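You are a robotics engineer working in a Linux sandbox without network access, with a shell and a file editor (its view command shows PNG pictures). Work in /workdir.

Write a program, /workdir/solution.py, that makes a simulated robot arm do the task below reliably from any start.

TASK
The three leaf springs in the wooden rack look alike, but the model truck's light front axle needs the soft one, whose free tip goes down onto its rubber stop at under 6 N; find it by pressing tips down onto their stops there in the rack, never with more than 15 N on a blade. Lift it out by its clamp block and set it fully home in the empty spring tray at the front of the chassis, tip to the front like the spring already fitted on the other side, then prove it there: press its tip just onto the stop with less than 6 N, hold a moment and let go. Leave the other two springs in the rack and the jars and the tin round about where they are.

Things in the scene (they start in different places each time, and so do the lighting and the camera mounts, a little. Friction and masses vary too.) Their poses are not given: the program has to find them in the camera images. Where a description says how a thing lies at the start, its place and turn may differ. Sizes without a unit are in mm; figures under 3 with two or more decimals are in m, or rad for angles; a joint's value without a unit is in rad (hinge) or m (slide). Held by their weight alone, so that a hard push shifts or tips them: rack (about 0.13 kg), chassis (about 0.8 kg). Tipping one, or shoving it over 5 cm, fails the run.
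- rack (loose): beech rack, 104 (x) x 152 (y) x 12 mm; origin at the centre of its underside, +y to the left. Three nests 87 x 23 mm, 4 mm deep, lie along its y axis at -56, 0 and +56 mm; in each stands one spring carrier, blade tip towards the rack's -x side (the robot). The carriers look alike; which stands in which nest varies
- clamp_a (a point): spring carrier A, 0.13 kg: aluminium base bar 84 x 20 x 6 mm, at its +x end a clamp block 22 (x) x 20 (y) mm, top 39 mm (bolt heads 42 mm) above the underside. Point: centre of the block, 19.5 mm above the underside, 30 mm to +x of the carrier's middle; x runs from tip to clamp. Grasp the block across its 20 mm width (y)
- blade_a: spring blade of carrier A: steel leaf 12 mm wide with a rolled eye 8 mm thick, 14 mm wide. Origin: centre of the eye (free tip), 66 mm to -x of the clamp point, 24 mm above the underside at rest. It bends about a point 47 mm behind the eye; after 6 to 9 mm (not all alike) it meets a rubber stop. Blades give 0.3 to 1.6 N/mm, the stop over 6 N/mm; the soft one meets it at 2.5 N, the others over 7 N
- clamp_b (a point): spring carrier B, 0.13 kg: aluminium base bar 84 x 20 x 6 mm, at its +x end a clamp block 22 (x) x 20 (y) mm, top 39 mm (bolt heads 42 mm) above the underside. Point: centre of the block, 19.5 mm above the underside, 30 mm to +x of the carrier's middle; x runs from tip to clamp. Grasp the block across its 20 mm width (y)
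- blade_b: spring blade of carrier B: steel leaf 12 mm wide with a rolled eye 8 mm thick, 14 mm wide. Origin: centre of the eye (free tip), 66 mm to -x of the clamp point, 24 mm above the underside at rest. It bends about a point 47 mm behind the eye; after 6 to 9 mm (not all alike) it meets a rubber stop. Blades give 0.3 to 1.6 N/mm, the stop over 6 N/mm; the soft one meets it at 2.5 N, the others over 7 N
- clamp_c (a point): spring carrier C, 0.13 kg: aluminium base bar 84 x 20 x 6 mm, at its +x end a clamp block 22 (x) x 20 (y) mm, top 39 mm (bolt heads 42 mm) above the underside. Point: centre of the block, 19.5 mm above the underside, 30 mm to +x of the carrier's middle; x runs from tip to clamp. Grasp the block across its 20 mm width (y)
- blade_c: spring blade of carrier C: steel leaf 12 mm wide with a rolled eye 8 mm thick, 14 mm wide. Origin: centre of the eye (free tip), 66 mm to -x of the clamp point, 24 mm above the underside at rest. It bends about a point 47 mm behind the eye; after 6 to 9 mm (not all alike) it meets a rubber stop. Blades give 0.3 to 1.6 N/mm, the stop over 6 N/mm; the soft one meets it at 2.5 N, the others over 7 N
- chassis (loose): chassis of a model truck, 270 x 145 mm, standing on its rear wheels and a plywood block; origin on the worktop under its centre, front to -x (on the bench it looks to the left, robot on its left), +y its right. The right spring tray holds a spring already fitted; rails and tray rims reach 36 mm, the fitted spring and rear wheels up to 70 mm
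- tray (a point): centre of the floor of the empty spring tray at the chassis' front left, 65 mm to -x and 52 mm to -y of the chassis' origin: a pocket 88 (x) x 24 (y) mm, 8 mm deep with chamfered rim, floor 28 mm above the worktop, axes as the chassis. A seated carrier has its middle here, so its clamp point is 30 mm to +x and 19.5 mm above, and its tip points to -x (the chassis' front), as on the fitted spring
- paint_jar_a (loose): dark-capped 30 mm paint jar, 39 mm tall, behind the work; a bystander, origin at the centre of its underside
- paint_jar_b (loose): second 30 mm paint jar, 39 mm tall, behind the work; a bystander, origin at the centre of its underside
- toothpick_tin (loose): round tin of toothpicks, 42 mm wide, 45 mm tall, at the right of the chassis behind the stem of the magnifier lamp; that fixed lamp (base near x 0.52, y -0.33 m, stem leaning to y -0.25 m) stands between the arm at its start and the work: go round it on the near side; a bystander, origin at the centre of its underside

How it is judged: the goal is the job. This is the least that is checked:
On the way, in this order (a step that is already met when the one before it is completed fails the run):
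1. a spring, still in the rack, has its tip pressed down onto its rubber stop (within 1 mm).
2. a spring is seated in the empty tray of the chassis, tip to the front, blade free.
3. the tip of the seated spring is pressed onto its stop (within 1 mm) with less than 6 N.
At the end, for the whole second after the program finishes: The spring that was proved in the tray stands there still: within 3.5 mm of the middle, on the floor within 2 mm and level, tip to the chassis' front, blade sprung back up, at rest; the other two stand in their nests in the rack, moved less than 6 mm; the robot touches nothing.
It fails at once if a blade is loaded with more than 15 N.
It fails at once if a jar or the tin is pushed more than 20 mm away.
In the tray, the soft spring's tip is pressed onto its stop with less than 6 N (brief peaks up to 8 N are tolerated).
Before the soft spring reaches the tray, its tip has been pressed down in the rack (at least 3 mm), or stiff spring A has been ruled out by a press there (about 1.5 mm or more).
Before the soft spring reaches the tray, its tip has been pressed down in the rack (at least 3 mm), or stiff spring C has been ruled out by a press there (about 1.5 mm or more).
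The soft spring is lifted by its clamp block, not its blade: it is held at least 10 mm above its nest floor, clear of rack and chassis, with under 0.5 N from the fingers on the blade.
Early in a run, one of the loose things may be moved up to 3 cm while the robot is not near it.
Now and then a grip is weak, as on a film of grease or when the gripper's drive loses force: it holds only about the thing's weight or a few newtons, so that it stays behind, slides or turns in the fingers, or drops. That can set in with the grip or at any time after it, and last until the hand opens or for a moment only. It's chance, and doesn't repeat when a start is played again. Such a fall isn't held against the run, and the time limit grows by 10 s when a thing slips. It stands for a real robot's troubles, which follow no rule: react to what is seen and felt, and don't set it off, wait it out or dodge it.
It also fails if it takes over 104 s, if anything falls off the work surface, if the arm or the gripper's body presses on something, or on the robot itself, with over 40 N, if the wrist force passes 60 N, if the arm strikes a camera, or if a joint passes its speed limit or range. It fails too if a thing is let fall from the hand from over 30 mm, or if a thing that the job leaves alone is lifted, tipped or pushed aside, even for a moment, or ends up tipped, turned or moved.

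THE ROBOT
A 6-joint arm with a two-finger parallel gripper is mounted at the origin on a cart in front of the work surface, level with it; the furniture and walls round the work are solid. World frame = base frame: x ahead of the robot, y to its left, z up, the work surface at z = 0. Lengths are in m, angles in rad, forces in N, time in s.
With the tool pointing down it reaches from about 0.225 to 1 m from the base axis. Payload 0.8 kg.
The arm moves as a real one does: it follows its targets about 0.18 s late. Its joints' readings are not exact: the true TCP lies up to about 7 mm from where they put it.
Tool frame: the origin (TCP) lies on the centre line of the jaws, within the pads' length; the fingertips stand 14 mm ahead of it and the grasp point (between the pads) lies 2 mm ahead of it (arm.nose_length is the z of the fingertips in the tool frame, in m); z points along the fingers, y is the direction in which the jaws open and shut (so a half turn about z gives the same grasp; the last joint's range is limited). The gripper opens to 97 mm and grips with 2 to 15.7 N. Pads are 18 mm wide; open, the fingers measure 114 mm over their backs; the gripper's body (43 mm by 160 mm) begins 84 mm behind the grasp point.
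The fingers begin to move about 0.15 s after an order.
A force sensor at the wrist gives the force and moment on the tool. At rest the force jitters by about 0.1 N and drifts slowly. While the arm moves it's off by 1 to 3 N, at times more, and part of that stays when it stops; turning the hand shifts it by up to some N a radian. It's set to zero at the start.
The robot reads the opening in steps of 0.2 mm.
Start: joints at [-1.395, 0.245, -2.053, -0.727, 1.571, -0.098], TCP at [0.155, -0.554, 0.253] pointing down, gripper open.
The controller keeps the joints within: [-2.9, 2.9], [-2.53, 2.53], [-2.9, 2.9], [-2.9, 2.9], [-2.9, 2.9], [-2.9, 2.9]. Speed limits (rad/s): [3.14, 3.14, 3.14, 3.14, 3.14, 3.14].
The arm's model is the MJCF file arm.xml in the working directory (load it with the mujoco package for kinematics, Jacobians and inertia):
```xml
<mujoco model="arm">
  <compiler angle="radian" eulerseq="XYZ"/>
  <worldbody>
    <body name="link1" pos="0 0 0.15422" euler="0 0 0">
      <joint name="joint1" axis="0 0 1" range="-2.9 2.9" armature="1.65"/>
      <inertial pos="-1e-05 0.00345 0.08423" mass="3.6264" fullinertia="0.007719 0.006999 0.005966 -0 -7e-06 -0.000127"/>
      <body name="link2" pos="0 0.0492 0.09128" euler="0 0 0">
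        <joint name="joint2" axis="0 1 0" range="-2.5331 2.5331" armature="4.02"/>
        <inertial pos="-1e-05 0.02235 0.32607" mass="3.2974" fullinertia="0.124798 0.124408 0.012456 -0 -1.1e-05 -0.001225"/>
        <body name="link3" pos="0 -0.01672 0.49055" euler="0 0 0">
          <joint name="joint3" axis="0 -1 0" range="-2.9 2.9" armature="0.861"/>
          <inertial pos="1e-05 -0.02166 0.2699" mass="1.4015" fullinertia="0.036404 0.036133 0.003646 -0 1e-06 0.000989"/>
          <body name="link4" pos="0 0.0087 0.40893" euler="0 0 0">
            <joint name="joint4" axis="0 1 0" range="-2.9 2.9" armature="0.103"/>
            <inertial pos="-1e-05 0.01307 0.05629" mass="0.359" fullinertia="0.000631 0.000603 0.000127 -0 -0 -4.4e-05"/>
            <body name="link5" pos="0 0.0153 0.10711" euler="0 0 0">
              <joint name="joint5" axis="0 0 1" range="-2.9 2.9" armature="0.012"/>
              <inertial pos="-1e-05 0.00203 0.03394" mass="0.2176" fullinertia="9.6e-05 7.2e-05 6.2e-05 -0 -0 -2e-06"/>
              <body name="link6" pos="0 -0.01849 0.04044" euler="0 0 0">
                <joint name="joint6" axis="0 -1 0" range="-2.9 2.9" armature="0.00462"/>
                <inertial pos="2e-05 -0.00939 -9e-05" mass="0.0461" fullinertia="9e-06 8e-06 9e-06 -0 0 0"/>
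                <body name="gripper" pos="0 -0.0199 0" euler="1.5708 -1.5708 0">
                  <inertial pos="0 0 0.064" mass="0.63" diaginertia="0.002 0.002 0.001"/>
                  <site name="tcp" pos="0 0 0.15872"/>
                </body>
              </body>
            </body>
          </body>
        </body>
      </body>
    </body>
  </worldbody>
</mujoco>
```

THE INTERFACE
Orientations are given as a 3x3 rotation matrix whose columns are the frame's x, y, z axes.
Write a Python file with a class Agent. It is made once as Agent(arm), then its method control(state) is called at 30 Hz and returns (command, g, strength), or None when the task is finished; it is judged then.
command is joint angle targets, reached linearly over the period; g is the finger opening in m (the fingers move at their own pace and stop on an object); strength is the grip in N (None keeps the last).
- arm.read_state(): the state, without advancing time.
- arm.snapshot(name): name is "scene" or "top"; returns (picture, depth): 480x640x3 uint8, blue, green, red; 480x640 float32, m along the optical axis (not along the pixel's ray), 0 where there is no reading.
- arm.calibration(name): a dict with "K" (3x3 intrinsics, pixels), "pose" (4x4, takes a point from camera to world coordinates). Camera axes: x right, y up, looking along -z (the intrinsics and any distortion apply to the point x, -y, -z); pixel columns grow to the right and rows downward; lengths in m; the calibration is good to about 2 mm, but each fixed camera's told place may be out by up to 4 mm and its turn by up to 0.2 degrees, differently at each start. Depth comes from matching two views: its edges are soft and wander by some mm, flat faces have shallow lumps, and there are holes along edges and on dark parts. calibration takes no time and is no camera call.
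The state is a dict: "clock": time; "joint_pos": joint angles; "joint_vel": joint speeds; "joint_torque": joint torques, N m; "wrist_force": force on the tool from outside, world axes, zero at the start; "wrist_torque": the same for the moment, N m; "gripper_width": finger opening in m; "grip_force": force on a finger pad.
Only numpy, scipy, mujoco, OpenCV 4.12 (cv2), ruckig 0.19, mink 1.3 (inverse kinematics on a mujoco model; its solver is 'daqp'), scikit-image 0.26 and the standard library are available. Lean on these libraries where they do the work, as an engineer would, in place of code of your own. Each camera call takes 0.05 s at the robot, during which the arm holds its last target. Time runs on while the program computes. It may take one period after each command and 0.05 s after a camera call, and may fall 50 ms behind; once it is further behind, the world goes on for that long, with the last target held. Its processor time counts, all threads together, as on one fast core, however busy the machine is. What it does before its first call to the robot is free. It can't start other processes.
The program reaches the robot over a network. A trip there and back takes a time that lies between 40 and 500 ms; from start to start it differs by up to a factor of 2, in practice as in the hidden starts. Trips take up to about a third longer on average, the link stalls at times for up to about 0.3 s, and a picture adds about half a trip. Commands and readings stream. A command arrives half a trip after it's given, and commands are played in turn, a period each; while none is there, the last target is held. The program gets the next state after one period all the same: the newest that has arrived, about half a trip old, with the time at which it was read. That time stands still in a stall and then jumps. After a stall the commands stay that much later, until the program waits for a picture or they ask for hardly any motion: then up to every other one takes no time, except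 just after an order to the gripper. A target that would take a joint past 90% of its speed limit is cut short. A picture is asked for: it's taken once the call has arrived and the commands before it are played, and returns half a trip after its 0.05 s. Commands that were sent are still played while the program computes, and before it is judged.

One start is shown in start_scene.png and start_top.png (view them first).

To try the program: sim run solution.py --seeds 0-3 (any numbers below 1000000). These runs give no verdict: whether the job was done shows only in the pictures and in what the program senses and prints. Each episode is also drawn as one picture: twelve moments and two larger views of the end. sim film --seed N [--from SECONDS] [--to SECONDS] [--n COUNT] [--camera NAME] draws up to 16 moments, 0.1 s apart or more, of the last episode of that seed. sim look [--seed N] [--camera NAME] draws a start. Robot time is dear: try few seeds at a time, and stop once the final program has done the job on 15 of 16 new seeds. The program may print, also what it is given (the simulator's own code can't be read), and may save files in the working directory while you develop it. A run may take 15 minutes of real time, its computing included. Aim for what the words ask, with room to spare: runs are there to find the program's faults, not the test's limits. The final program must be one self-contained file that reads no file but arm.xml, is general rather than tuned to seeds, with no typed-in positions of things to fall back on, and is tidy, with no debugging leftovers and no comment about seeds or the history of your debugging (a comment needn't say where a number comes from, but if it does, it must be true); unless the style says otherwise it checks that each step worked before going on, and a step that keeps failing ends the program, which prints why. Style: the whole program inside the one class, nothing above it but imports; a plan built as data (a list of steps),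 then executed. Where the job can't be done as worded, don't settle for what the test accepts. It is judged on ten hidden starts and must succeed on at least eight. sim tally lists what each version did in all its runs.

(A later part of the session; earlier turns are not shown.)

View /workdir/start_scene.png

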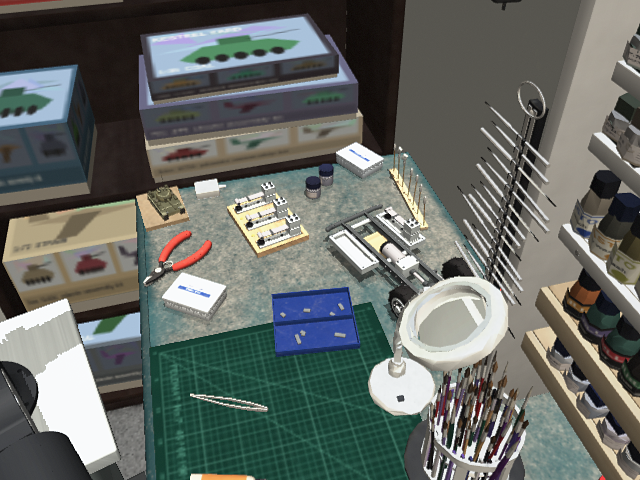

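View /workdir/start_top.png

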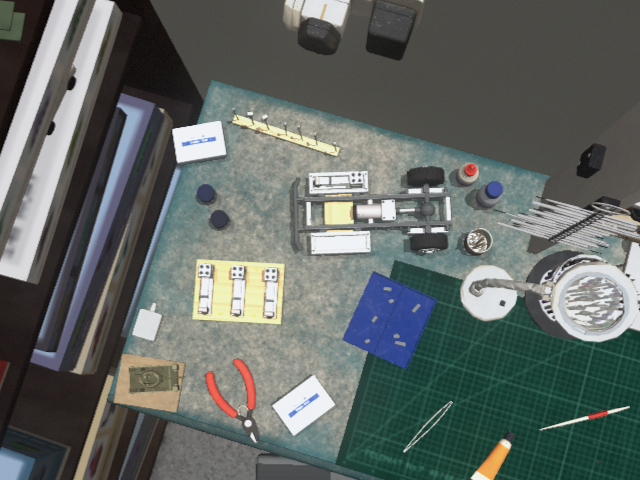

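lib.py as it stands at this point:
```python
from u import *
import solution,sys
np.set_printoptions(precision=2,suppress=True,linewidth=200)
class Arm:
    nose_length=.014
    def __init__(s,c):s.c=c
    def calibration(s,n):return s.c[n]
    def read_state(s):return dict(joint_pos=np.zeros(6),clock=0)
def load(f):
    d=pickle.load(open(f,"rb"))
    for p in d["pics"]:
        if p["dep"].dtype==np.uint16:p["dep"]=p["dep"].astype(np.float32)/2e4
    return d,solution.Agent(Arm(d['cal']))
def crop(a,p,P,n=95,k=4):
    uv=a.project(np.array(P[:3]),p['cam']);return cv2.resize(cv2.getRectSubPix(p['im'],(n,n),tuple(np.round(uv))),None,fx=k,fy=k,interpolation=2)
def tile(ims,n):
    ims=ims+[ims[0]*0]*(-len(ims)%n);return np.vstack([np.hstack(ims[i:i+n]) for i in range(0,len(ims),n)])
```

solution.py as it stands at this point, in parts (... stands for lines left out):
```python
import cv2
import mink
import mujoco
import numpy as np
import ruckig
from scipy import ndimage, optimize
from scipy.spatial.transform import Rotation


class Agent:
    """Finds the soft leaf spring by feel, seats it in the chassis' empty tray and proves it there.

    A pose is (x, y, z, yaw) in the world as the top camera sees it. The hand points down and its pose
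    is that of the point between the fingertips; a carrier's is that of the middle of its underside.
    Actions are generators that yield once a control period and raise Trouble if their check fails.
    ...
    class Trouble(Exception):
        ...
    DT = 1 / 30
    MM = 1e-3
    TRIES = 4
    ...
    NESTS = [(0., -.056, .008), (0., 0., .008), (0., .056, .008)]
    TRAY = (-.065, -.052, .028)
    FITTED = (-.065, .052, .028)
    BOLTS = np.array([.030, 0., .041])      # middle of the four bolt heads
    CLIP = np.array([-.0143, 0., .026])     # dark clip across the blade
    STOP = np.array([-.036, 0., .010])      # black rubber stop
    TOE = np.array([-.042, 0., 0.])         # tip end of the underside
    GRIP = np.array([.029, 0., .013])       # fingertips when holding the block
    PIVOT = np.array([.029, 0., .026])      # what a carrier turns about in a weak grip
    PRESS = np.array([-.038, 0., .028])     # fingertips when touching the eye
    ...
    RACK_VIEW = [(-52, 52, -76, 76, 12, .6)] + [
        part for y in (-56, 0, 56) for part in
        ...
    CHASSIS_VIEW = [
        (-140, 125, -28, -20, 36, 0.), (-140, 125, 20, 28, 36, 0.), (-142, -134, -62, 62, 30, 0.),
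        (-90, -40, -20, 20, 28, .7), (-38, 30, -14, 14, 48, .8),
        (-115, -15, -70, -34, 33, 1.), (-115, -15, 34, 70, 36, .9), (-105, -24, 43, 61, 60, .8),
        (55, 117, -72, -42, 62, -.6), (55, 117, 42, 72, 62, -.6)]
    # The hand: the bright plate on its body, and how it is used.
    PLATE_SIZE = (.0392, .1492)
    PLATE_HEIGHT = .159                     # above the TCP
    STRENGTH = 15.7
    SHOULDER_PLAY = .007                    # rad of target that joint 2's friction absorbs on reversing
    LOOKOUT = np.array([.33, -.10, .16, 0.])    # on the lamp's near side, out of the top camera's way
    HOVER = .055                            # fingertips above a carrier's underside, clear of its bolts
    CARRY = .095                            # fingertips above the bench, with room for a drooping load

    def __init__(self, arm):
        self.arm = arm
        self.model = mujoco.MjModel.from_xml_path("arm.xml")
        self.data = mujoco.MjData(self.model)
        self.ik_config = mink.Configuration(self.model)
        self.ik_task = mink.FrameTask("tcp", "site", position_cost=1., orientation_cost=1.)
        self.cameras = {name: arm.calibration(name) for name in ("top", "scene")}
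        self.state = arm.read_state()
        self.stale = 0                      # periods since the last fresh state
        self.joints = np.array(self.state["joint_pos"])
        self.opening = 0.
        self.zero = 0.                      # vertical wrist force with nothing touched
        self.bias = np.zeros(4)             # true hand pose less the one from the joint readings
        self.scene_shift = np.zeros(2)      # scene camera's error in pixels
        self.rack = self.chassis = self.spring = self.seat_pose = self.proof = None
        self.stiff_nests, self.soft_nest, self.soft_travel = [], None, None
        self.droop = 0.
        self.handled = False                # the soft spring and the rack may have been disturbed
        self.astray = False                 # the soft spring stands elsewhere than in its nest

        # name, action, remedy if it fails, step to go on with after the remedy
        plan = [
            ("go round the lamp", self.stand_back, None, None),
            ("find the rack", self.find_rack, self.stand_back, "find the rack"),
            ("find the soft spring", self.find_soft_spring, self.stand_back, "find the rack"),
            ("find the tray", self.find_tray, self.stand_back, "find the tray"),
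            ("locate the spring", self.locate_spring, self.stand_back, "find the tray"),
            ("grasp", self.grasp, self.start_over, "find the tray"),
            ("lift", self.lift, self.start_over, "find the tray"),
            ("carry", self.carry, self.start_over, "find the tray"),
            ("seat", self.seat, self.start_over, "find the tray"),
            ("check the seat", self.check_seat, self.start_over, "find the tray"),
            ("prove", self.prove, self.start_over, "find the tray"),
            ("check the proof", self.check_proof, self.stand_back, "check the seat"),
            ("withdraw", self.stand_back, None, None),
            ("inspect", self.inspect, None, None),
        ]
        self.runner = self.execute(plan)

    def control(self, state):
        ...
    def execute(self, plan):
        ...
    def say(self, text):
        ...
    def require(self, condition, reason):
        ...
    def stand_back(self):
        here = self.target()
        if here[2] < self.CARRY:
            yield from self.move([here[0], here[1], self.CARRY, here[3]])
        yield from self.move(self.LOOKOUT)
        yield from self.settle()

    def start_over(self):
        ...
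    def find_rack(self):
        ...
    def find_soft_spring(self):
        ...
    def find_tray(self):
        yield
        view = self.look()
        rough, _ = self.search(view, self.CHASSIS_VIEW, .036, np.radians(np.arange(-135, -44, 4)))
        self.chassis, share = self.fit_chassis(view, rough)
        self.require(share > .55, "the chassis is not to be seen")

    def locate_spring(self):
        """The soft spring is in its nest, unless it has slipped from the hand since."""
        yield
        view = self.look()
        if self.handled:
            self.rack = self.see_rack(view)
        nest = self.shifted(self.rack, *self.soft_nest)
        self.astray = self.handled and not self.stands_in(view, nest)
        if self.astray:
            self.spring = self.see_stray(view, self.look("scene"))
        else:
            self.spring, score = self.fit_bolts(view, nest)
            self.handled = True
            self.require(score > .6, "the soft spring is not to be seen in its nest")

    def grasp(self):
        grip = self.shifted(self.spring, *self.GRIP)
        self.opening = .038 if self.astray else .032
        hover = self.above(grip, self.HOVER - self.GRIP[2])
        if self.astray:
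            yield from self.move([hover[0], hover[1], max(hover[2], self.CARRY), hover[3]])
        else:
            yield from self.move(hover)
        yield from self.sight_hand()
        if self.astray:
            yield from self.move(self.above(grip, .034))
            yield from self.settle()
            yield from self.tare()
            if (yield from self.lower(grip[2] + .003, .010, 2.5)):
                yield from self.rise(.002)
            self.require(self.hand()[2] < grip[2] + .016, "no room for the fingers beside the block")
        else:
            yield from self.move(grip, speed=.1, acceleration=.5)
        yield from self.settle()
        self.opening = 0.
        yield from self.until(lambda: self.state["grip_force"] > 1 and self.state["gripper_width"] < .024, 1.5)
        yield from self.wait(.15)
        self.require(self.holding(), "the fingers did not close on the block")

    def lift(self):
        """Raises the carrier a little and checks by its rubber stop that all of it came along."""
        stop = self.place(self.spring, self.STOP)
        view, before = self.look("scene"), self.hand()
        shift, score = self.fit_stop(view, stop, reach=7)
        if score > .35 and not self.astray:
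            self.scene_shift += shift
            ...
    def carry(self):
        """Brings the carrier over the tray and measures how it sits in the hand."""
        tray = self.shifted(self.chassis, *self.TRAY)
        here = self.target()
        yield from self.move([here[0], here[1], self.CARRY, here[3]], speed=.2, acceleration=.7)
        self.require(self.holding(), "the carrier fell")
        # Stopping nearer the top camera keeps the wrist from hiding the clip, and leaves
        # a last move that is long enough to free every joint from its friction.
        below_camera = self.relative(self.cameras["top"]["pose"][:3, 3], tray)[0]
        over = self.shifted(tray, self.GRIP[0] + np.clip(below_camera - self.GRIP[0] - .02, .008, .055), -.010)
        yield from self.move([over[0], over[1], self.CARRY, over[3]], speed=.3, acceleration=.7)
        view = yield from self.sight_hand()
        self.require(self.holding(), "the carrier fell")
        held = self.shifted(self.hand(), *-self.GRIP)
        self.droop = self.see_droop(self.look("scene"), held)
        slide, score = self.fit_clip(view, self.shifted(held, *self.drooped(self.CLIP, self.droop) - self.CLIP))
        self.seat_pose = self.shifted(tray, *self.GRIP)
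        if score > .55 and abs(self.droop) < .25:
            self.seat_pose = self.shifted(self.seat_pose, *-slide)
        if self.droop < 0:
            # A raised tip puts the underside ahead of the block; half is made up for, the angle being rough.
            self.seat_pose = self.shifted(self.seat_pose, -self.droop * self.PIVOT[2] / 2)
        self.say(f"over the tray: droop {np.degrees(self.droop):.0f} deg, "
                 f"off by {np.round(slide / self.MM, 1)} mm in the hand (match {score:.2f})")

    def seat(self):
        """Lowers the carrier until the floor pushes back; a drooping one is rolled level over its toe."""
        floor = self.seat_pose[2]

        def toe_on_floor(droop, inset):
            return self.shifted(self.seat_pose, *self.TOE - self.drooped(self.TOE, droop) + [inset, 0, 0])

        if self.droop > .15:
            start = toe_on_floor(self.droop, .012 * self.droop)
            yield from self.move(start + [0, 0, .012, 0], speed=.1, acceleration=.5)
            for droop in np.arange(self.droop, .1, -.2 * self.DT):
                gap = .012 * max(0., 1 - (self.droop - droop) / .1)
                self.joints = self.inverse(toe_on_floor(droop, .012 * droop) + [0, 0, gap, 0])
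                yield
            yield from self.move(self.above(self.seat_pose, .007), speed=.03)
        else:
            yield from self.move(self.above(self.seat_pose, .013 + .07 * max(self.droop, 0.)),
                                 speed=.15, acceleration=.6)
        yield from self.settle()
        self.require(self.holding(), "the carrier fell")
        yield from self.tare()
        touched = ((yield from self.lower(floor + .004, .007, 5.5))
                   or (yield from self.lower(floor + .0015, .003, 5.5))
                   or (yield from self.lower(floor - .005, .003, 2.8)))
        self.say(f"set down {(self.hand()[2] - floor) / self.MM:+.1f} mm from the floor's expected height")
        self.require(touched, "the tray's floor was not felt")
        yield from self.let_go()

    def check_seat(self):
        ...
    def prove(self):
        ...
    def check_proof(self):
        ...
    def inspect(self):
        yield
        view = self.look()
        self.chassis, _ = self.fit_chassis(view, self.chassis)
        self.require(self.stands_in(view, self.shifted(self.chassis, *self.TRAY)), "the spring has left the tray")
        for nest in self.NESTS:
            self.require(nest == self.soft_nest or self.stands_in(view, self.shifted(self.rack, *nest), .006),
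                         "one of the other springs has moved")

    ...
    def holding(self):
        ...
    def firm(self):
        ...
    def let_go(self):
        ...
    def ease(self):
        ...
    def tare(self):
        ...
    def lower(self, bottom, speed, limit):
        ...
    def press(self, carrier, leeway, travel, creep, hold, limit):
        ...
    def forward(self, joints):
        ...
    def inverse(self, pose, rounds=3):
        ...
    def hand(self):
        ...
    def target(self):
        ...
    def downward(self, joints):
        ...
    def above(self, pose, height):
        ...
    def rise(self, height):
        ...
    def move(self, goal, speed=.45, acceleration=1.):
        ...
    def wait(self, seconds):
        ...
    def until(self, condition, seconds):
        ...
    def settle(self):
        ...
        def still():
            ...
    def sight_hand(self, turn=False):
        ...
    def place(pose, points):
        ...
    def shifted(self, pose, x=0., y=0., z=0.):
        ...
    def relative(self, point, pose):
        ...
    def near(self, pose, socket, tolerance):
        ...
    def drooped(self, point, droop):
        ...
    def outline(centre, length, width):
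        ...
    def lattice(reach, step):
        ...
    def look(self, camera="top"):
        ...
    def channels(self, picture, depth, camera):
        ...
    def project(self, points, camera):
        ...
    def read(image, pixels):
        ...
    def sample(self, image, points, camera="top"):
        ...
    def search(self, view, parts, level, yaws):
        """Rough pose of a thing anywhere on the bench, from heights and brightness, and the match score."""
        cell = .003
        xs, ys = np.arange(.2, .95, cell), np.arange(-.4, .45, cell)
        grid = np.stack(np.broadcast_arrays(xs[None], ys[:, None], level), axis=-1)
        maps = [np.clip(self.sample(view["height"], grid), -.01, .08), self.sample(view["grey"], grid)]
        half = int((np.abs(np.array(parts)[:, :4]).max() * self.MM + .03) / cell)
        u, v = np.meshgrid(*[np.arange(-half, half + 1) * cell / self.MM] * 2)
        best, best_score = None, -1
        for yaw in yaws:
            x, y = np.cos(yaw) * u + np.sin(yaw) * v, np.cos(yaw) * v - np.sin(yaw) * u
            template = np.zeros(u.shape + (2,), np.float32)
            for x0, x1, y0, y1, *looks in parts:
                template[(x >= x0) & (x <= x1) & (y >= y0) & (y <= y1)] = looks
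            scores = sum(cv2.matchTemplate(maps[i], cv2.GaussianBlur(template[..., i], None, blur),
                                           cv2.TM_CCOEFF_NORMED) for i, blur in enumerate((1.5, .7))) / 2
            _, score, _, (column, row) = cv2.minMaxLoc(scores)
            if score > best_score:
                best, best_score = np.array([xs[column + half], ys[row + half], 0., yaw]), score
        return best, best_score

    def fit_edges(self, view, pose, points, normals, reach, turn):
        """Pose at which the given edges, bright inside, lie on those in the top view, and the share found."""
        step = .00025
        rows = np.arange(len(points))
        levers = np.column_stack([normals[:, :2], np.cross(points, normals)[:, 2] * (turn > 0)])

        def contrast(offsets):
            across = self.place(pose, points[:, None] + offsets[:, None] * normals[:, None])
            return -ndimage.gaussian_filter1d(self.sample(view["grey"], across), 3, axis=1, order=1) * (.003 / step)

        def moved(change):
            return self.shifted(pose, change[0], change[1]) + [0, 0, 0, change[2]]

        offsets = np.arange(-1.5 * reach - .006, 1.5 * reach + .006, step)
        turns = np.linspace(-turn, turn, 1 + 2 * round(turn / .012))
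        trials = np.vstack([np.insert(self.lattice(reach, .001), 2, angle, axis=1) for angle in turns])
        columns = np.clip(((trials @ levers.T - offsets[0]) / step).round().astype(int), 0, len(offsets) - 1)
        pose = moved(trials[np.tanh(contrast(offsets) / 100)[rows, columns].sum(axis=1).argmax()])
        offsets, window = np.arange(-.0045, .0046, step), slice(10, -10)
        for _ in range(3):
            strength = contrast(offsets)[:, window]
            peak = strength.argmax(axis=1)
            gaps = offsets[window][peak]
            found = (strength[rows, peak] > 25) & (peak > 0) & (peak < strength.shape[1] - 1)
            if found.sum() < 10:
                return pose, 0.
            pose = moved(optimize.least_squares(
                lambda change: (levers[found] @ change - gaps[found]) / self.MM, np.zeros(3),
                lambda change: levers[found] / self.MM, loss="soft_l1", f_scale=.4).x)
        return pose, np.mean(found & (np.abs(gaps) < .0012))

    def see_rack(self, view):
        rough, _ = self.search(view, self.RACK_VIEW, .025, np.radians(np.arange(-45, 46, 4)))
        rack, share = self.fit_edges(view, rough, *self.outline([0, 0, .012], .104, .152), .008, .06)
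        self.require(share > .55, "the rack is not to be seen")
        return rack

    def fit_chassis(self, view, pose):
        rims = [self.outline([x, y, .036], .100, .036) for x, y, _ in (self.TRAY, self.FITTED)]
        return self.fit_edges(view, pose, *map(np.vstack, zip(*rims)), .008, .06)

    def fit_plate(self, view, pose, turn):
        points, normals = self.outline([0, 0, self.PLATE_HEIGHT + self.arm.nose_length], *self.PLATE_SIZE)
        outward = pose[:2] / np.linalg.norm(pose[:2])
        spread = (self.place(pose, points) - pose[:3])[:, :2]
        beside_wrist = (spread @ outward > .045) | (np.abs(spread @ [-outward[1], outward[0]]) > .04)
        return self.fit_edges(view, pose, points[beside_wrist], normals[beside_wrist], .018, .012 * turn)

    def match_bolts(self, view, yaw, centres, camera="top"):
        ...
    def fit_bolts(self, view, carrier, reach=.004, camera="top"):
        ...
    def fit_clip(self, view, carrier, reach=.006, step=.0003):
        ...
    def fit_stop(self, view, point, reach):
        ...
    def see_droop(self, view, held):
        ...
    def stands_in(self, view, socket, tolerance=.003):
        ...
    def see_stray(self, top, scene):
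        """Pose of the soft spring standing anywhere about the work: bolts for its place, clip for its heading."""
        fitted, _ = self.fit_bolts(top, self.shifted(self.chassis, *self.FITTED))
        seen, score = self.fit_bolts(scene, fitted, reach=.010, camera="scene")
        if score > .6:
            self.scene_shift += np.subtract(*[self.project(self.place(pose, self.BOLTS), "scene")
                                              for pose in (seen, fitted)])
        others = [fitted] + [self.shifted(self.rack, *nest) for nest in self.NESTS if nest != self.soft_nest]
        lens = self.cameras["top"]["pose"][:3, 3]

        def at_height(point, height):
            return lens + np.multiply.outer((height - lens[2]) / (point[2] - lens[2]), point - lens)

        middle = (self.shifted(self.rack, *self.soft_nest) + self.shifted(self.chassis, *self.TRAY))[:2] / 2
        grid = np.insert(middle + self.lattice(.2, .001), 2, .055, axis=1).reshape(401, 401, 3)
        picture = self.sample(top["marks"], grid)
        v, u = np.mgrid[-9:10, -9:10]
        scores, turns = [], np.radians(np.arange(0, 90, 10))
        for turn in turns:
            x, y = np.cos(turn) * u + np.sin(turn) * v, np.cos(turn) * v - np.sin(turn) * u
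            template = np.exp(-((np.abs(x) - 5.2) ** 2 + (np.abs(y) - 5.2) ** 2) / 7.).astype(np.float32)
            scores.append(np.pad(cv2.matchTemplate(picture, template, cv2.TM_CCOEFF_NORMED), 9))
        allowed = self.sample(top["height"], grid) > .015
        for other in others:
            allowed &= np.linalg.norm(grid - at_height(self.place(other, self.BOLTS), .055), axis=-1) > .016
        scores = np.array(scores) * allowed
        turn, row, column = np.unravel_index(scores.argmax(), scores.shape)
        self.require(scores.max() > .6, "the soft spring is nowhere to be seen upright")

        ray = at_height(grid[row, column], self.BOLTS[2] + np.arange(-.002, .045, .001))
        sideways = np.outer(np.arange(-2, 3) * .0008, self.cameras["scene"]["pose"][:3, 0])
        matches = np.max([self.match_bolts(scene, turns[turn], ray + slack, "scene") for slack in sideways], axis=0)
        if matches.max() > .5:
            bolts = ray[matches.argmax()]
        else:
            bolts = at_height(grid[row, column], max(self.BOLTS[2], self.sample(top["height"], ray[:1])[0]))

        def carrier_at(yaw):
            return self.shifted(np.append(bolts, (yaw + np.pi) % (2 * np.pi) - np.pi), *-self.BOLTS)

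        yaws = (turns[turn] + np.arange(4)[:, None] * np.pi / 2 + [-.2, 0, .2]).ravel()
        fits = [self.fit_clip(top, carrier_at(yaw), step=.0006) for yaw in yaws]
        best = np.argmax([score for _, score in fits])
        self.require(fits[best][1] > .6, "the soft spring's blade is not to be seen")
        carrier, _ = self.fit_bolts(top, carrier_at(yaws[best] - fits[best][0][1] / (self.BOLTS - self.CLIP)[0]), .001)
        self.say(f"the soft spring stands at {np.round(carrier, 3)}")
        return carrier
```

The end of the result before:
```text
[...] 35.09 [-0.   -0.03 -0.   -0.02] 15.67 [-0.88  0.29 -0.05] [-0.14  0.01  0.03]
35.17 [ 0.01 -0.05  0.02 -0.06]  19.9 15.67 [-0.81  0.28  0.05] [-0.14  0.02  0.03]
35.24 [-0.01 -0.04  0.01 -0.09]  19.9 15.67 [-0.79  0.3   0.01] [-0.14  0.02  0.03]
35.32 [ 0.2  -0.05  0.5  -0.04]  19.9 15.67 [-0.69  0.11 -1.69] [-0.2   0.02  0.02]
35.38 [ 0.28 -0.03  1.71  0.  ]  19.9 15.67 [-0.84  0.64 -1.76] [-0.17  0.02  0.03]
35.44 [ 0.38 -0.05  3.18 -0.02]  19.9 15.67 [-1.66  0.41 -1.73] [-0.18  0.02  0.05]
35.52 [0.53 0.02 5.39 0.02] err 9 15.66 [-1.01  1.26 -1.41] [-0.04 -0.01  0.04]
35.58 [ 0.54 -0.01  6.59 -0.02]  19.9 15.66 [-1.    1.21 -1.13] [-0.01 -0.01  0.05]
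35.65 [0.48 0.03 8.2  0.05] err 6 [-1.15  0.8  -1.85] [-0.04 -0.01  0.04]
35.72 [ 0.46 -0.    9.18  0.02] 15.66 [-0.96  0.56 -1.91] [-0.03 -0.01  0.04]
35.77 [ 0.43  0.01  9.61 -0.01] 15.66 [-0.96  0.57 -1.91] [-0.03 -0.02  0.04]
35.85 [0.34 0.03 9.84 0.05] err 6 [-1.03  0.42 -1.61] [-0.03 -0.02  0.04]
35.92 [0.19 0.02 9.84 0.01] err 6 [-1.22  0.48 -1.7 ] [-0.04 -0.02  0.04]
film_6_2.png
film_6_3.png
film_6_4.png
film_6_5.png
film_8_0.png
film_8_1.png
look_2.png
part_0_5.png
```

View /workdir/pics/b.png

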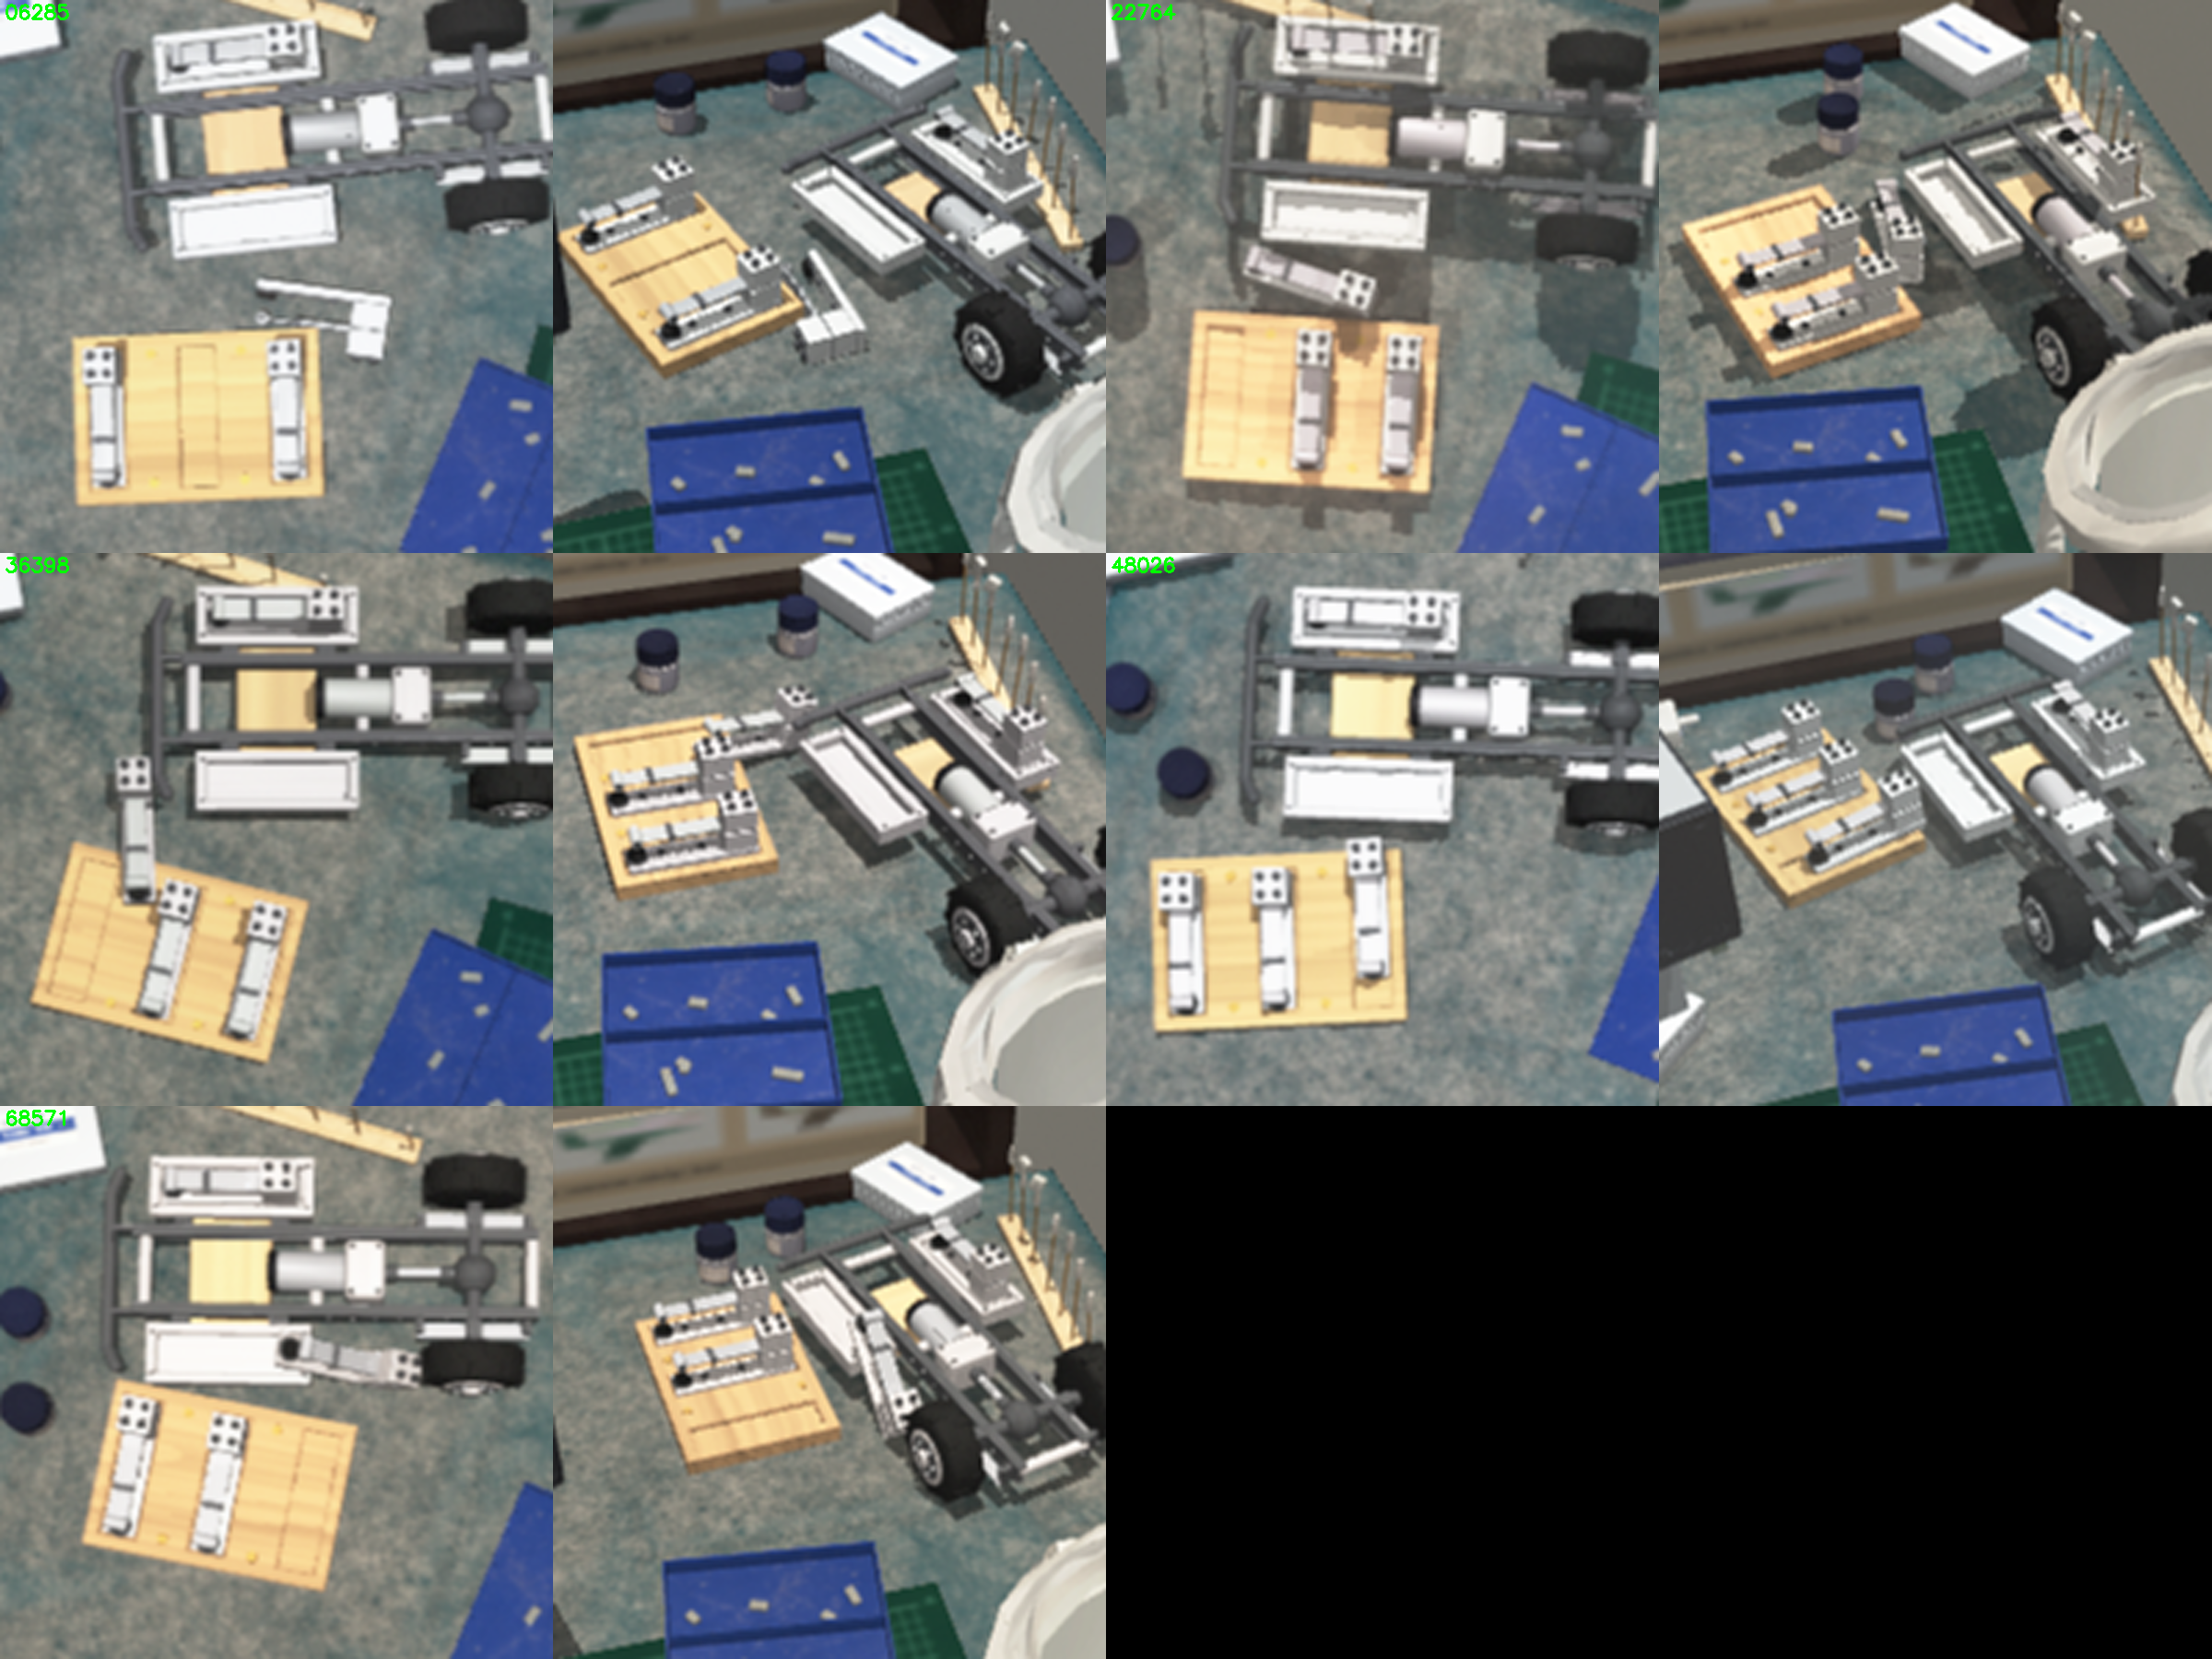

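```bash
cd /workdir; cat > v17.py <<'E'
from lib import *
for f in sorted(glob.glob('data/run_*')):
    d,a=load(f);print(f)
    for p in [p for p in d['pics'] if p['cam']=='top' and p['hand'][0]<.35][:3]:
        v=a.channels(p['im'],p['dep'],'top');r,s=a.search(v,a.RACK_VIEW,.025,np.radians(np.arange(-45,46,4)));r2,s2=a.fit_edges(v,r,*a.outline([0,0,.012],.104,.152),.008,.06)
        c,s3=a.search(v,a.CHASSIS_VIEW,.036,np.radians(np.arange(-135,-44,4)));c2,s4=a.fit_chassis(v,c)
        print('  ',r*1e3,'%.2f'%s,r2*1e3,'%.2f'%s2,p['rack'],'chassis',(c-c2)*1e3,'%.2f %.2f'%(s3,s4))
E
python v17.py
```

```text
data/run_24206285.pkl
   [527.   104.     0.    52.36] 0.73 [528.   103.58   0.    34.24] 1.00 None chassis [ 0.92 -0.81  0.   26.91] 0.55 0.93
   [527.   104.     0.    52.36] 0.78 [527.96 103.58   0.    33.06] 1.00 [0.53 0.1  0.   0.03] chassis [ 0.05 -0.35  0.   24.15] 0.50 0.91
   [527.   104.     0.    52.36] 0.78 [527.96 103.58   0.    33.2 ] 1.00 [0.53 0.1  0.   0.03] chassis [ 0.04 -0.36  0.   23.93] 0.50 0.91
data/run_24222764.pkl
   [548.    62.     0.   -17.45] 0.68 [549.83  61.5    0.   -43.9 ] 0.98 None chassis [ 2.15 -1.1   0.   27.77] 0.45 0.96
   [548.    62.     0.   -17.45] 0.70 [549.66  61.51   0.   -42.05] 0.99 [ 0.55  0.06  0.   -0.04] chassis [ -1.66  -0.39   0.   -40.31] 0.39 0.97
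   [548.    62.     0.   -17.45] 0.69 [549.66  61.51   0.   -41.85] 0.99 [ 0.55  0.06  0.   -0.04] chassis [ 1.34 -0.38  0.   29.45] 0.40 0.97
data/run_24236398.pkl
   [ 551.     86.      0.   -226.89] 0.69 [ 551.69   87.5     0.   -229.25] 0.98 None chassis [ 1.49 -0.44  0.   25.52] 0.44 0.88
   [ 548.     86.      0.   -226.89] 0.68 [ 551.49   87.23    0.   -226.44] 0.96 [ 0.55  0.09  0.   -0.23] chassis [ -1.14   0.9    0.   -40.46] 0.41 0.82
   [ 548.     86.      0.   -226.89] 0.68 [ 551.5    87.23    0.   -226.45] 0.96 [ 0.55  0.09  0.   -0.23] chassis [ -1.13   0.9    0.   -40.27] 0.41 0.83
data/run_24248026.pkl
   [518.   167.     0.   -17.45] 0.77 [521.46 168.2    0.     9.02] 1.00 None chassis [ -0.53   0.63   0.   -33.57] 0.60 0.94
   [521.   167.     0.    52.36] 0.63 [522.16 167.87   0.    22.58] 0.98 [0.52 0.17 0.   0.01] chassis [  0.16  -1.07   0.   -32.73] 0.64 0.95
   [521.   167.     0.    52.36] 0.66 [522.16 167.87   0.    22.42] 0.98 [0.52 0.17 0.   0.01] chassis [ 0.16 -1.08  0.   37.05] 0.62 0.95
data/run_24268571.pkl
   [ 560.    116.      0.   -157.08] 0.69 [ 562.94  115.69    0.   -191.15] 1.00 None chassis [ -1.44  -1.21   0.   -27.96] 0.48 0.89
   [ 305.   -148.      0.    331.61] 0.49 [ 313.75 -151.25    0.    276.27] 0.13 [ 0.56  0.12  0.   -0.19] chassis [-0.27 -0.3   0.   -8.11] 0.52 0.86
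   [ 305.  -148.     0.   261.8] 0.49 [ 313.49 -151.31    0.    267.26] 0.14 [ 0.56  0.12  0.   -0.19] chassis [-0.29 -0.31  0.   -8.35] 0.52 0.86
```

```bash
cd /workdir; python - <<'E'
s=open('solution.py').read()
def R(a,b):
    global s
    assert s.count(a)==1,a
    s=s.replace(a,b)
R('''"""Rough pose of a thing anywhere on the bench, from heights and brightness, and the match score."""''','''"""The likeliest rough poses of a thing anywhere on the bench, from heights and brightness."""''')
R('''        maps = [np.clip(self.sample(view["height"], grid), -.01, .08), self.sample(view["grey"], grid)]
''','''        heights = self.sample(view["height"], grid)
        maps = [np.clip(heights, -.01, .08), self.sample(view["grey"], grid)]
''')
R("        best, best_score = None, -1\n","        scores = []\n")
a=s.index('            scores = sum(cv2.matchTemplate(maps');b=s.index('    def fit_edges')
s=s[:a]+'''            scores.append(sum(cv2.matchTemplate(maps[i], cv2.GaussianBlur(template[..., i], None, blur),
                                                cv2.TM_CCOEFF_NORMED) for i, blur in enumerate((1.5, .7))))
        best = np.pad(np.max(scores, axis=0), half) * (heights > 0) * (heights < .09)
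        turns = np.pad(np.argmax(scores, axis=0), half)
        return [np.array([xs[column], ys[row], 0., yaws[turns[row, column]]]) for row, column
                in peak_local_max(best, min_distance=4, num_peaks=5)]

'''+s[b:]
a=s.index('    def see_rack');b=s.index('    def fit_plate')
s=s[:a]+'''    def confirm(self, view, guesses, edges, name):
        """The first of the rough poses that the thing's edges bear out, refined."""
        for guess in guesses:
            pose, share = self.fit_edges(view, guess, *edges, .009, .07)
            if share > .6:
                return pose
        raise self.Trouble(f"the {name} is not to be seen")

    def see_rack(self, view):
        guesses = self.search(view, self.RACK_VIEW, .025, np.radians(np.arange(-45, 46, 3)))
        return self.confirm(view, guesses, self.outline([0, 0, .012], .104, .152), "rack")

    def see_chassis(self, view):
        guesses = self.search(view, self.CHASSIS_VIEW, .036, np.radians(np.arange(-135, -44, 3)))
        rims = [self.outline([x, y, .036], .100, .036) for x, y, _ in (self.TRAY, self.FITTED)]
        return self.confirm(view, guesses, [np.vstack(part) for part in zip(*rims)], "chassis")

'''+s[b:]
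R("from scipy.spatial.transform import Rotation\n","from scipy.spatial.transform import Rotation\nfrom skimage.feature import peak_local_max\n")
a=s.index('        view = self.look()\n        rough, _ = self.search(view, self.CH');b=s.index('    def locate_spring')
s=s[:a]+'        self.chassis = self.see_chassis(self.look())\n\n'+s[b:]
R("self.chassis, _ = self.fit_chassis(view, self.chassis)","self.chassis = self.see_chassis(view)")
a=s.index('    def grasp');b=s.index('    def lift')
s=s[:a]+'''    def grasp(self):
        """Takes the block; beside a stray one the fingers feel their way down and may grip higher."""
        grip = self.shifted(self.spring, *self.GRIP)
        self.opening = .029 if self.astray else .032
        hover = self.above(grip, self.HOVER - self.GRIP[2])
        if self.astray:
            hover[2] = max(hover[2], self.CARRY)
        yield from self.move(hover)
        yield from self.sight_hand()
        if self.astray:
            yield from self.move(self.above(grip, .036), speed=.15, acceleration=.6)
            yield from self.settle()
            yield from self.tare()
            if (yield from self.lower(grip[2] + .003, .009, 2.5)):
                yield from self.rise(.001)
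        else:
            yield from self.move(grip, speed=.1, acceleration=.5)
        yield from self.settle()
        self.grip = self.GRIP + [0, 0, self.hand()[2] - grip[2]] if self.astray else self.GRIP
        self.require(self.grip[2] < .032, "no room for the fingers beside the block")
        self.opening = 0.
        yield from self.until(lambda: self.state["grip_force"] > 1 and self.state["gripper_width"] < .024, 1.5)
        yield from self.wait(.15)
        self.require(self.holding(), "the fingers did not close on the block")

'''+s[b:]
R('''        here = self.target()
        yield from self.move([here[0], here[1], self.CARRY, here[3]], speed=.2, acceleration=.7)
''','''        here, height = self.target(), self.CARRY + self.grip[2] - self.GRIP[2]
        yield from self.move([here[0], here[1], height, here[3]], speed=.2, acceleration=.7)
''')
R("np.clip(below_camera - self.GRIP[0] - .02, .008, .055), -.010)","np.clip(below_camera - self.GRIP[0] - .06, .008, .05), -.008)")
R("[over[0], over[1], self.CARRY, over[3]]","[over[0], over[1], height, over[3]]")
R("self.shifted(self.hand(), *-self.GRIP)","self.shifted(self.hand(), *-self.grip)")
R("self.seat_pose = self.shifted(tray, *self.GRIP)","self.seat_pose = self.shifted(tray, *self.grip)")
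R('''            yield from self.move(self.above(self.seat_pose, .013 + .07 * max(self.droop, 0.)),
                                 speed=.15, acceleration=.6)''','''            clearance = (.020 if self.astray else .013) + .07 * max(self.droop, 0.)
            yield from self.move(self.above(self.seat_pose, clearance), speed=.15, acceleration=.6)''')
R("floor - .005, .003, 2.8","floor - .008, .003, 2.8")
R("        self.droop = 0.\n","        self.grip, self.droop = self.GRIP, 0.   # how the carrier sits in the hand\n")
R("CARRY = .095","CARRY = .090")
R('''fits[best][1] > .6, "the soft spring's blade is not to be seen")
        carrier, _ =''','''fits[best][1] > .6, "the soft spring is nowhere to be seen upright")
        carrier, score =''')
R('''        self.require(scores.max() > .6, "the soft spring is nowhere to be seen upright")
''','')
R('''        self.say(f"the soft spring stands at''','''        self.require(score > .72, "the soft spring is nowhere to be seen upright")
        self.require(abs(carrier[3]) < 2.5, "the soft spring is turned further than the wrist can follow")
        self.say(f"the soft spring stands at''')
open('solution.py','w').write(s)
E
cat > v18.py <<'E'
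from lib import *
import time
for f in sorted(glob.glob('data/run_*')+glob.glob('old/run_2[34][89012]*')):
    d,a=load(f);P=d['pics'];out=[]
    for i,p in enumerate(P):
        if p['cam']=='top' and (p['hand'][0]<.35 or (p['hand'][3]>-1 and p['st']['gripper_width']<.002)):
            v=a.channels(p['im'],p['dep'],'top');t=time.time()
            for fn in ([a.see_rack] if p['hand'][0]<.35 else [])+[a.see_chassis]:
                try:fn(v);out.append('.')
                except a.Trouble as e:out.append(str(e)+' %d'%i)
            if i+1<len(P) and P[i+1]['cam']=='scene' and p['hand'][0]<.35 and i>2 and 'data' in f:
                a.rack,a.chassis,a.soft_nest,a.scene_shift=a.see_rack(v),a.see_chassis(v),p['soft'],p['shift'].copy()
                try:a.see_stray(v,a.channels(P[i+1]['im'],P[i+1]['dep'],'scene'))
                except a.Trouble as e:print(e)
    print(f,''.join(out),'%.2f'%(time.time()-t))
E
python v18.py
```

```text
the soft spring is nowhere to be seen upright
the soft spring is nowhere to be seen upright
the soft spring is nowhere to be seen upright
the soft spring is nowhere to be seen upright
the soft spring is nowhere to be seen upright
data/run_24206285.pkl ......................... 0.41
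  0.0 s  the soft spring stands at [ 0.62  0.06  0.   -1.87]
  0.0 s  the soft spring stands at [ 0.62  0.06  0.   -1.87]
  0.0 s  the soft spring stands at [ 0.62  0.06  0.   -1.88]
  0.0 s  the soft spring stands at [ 0.62  0.06  0.   -1.88]
data/run_24222764.pkl ..................... 0.42
  0.0 s  the soft spring stands at [0.63 0.11 0.   0.05]
  0.0 s  the soft spring stands at [0.63 0.11 0.   0.05]
  0.0 s  the soft spring stands at [ 0.66  0.02  0.03 -1.53]
data/run_24236398.pkl ................... 0.14
  0.0 s  the soft spring stands at [0.54 0.11 0.01 0.03]
data/run_24248026.pkl ........... 0.13
  0.0 s  the soft spring stands at [ 0.64  0.03 -0.   -1.76]
data/run_24268571.pkl ......................... 0.14
old/run_23844418.pkl ....... 0.14
old/run_23845617.pkl ....... 0.13
old/run_23849177.pkl ........ 0.14
old/run_23855101.pkl ......... 0.14
old/run_23922593.pkl ....... 0.14
old/run_23929479.pkl ........ 0.14
old/run_23932793.pkl ......... 0.14
old/run_23933732.pkl ........... 0.15
old/run_23938637.pkl ............ 0.07
old/run_23961102.pkl ....... 0.14
old/run_23970974.pkl ......... 0.14
old/run_23977468.pkl ....... 0.08
old/run_24121936.pkl ....... 0.14
old/run_24122313.pkl ....... 0.14
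old/run_24124650.pkl ....... 0.15
old/run_24147377.pkl ............... 0.14
```

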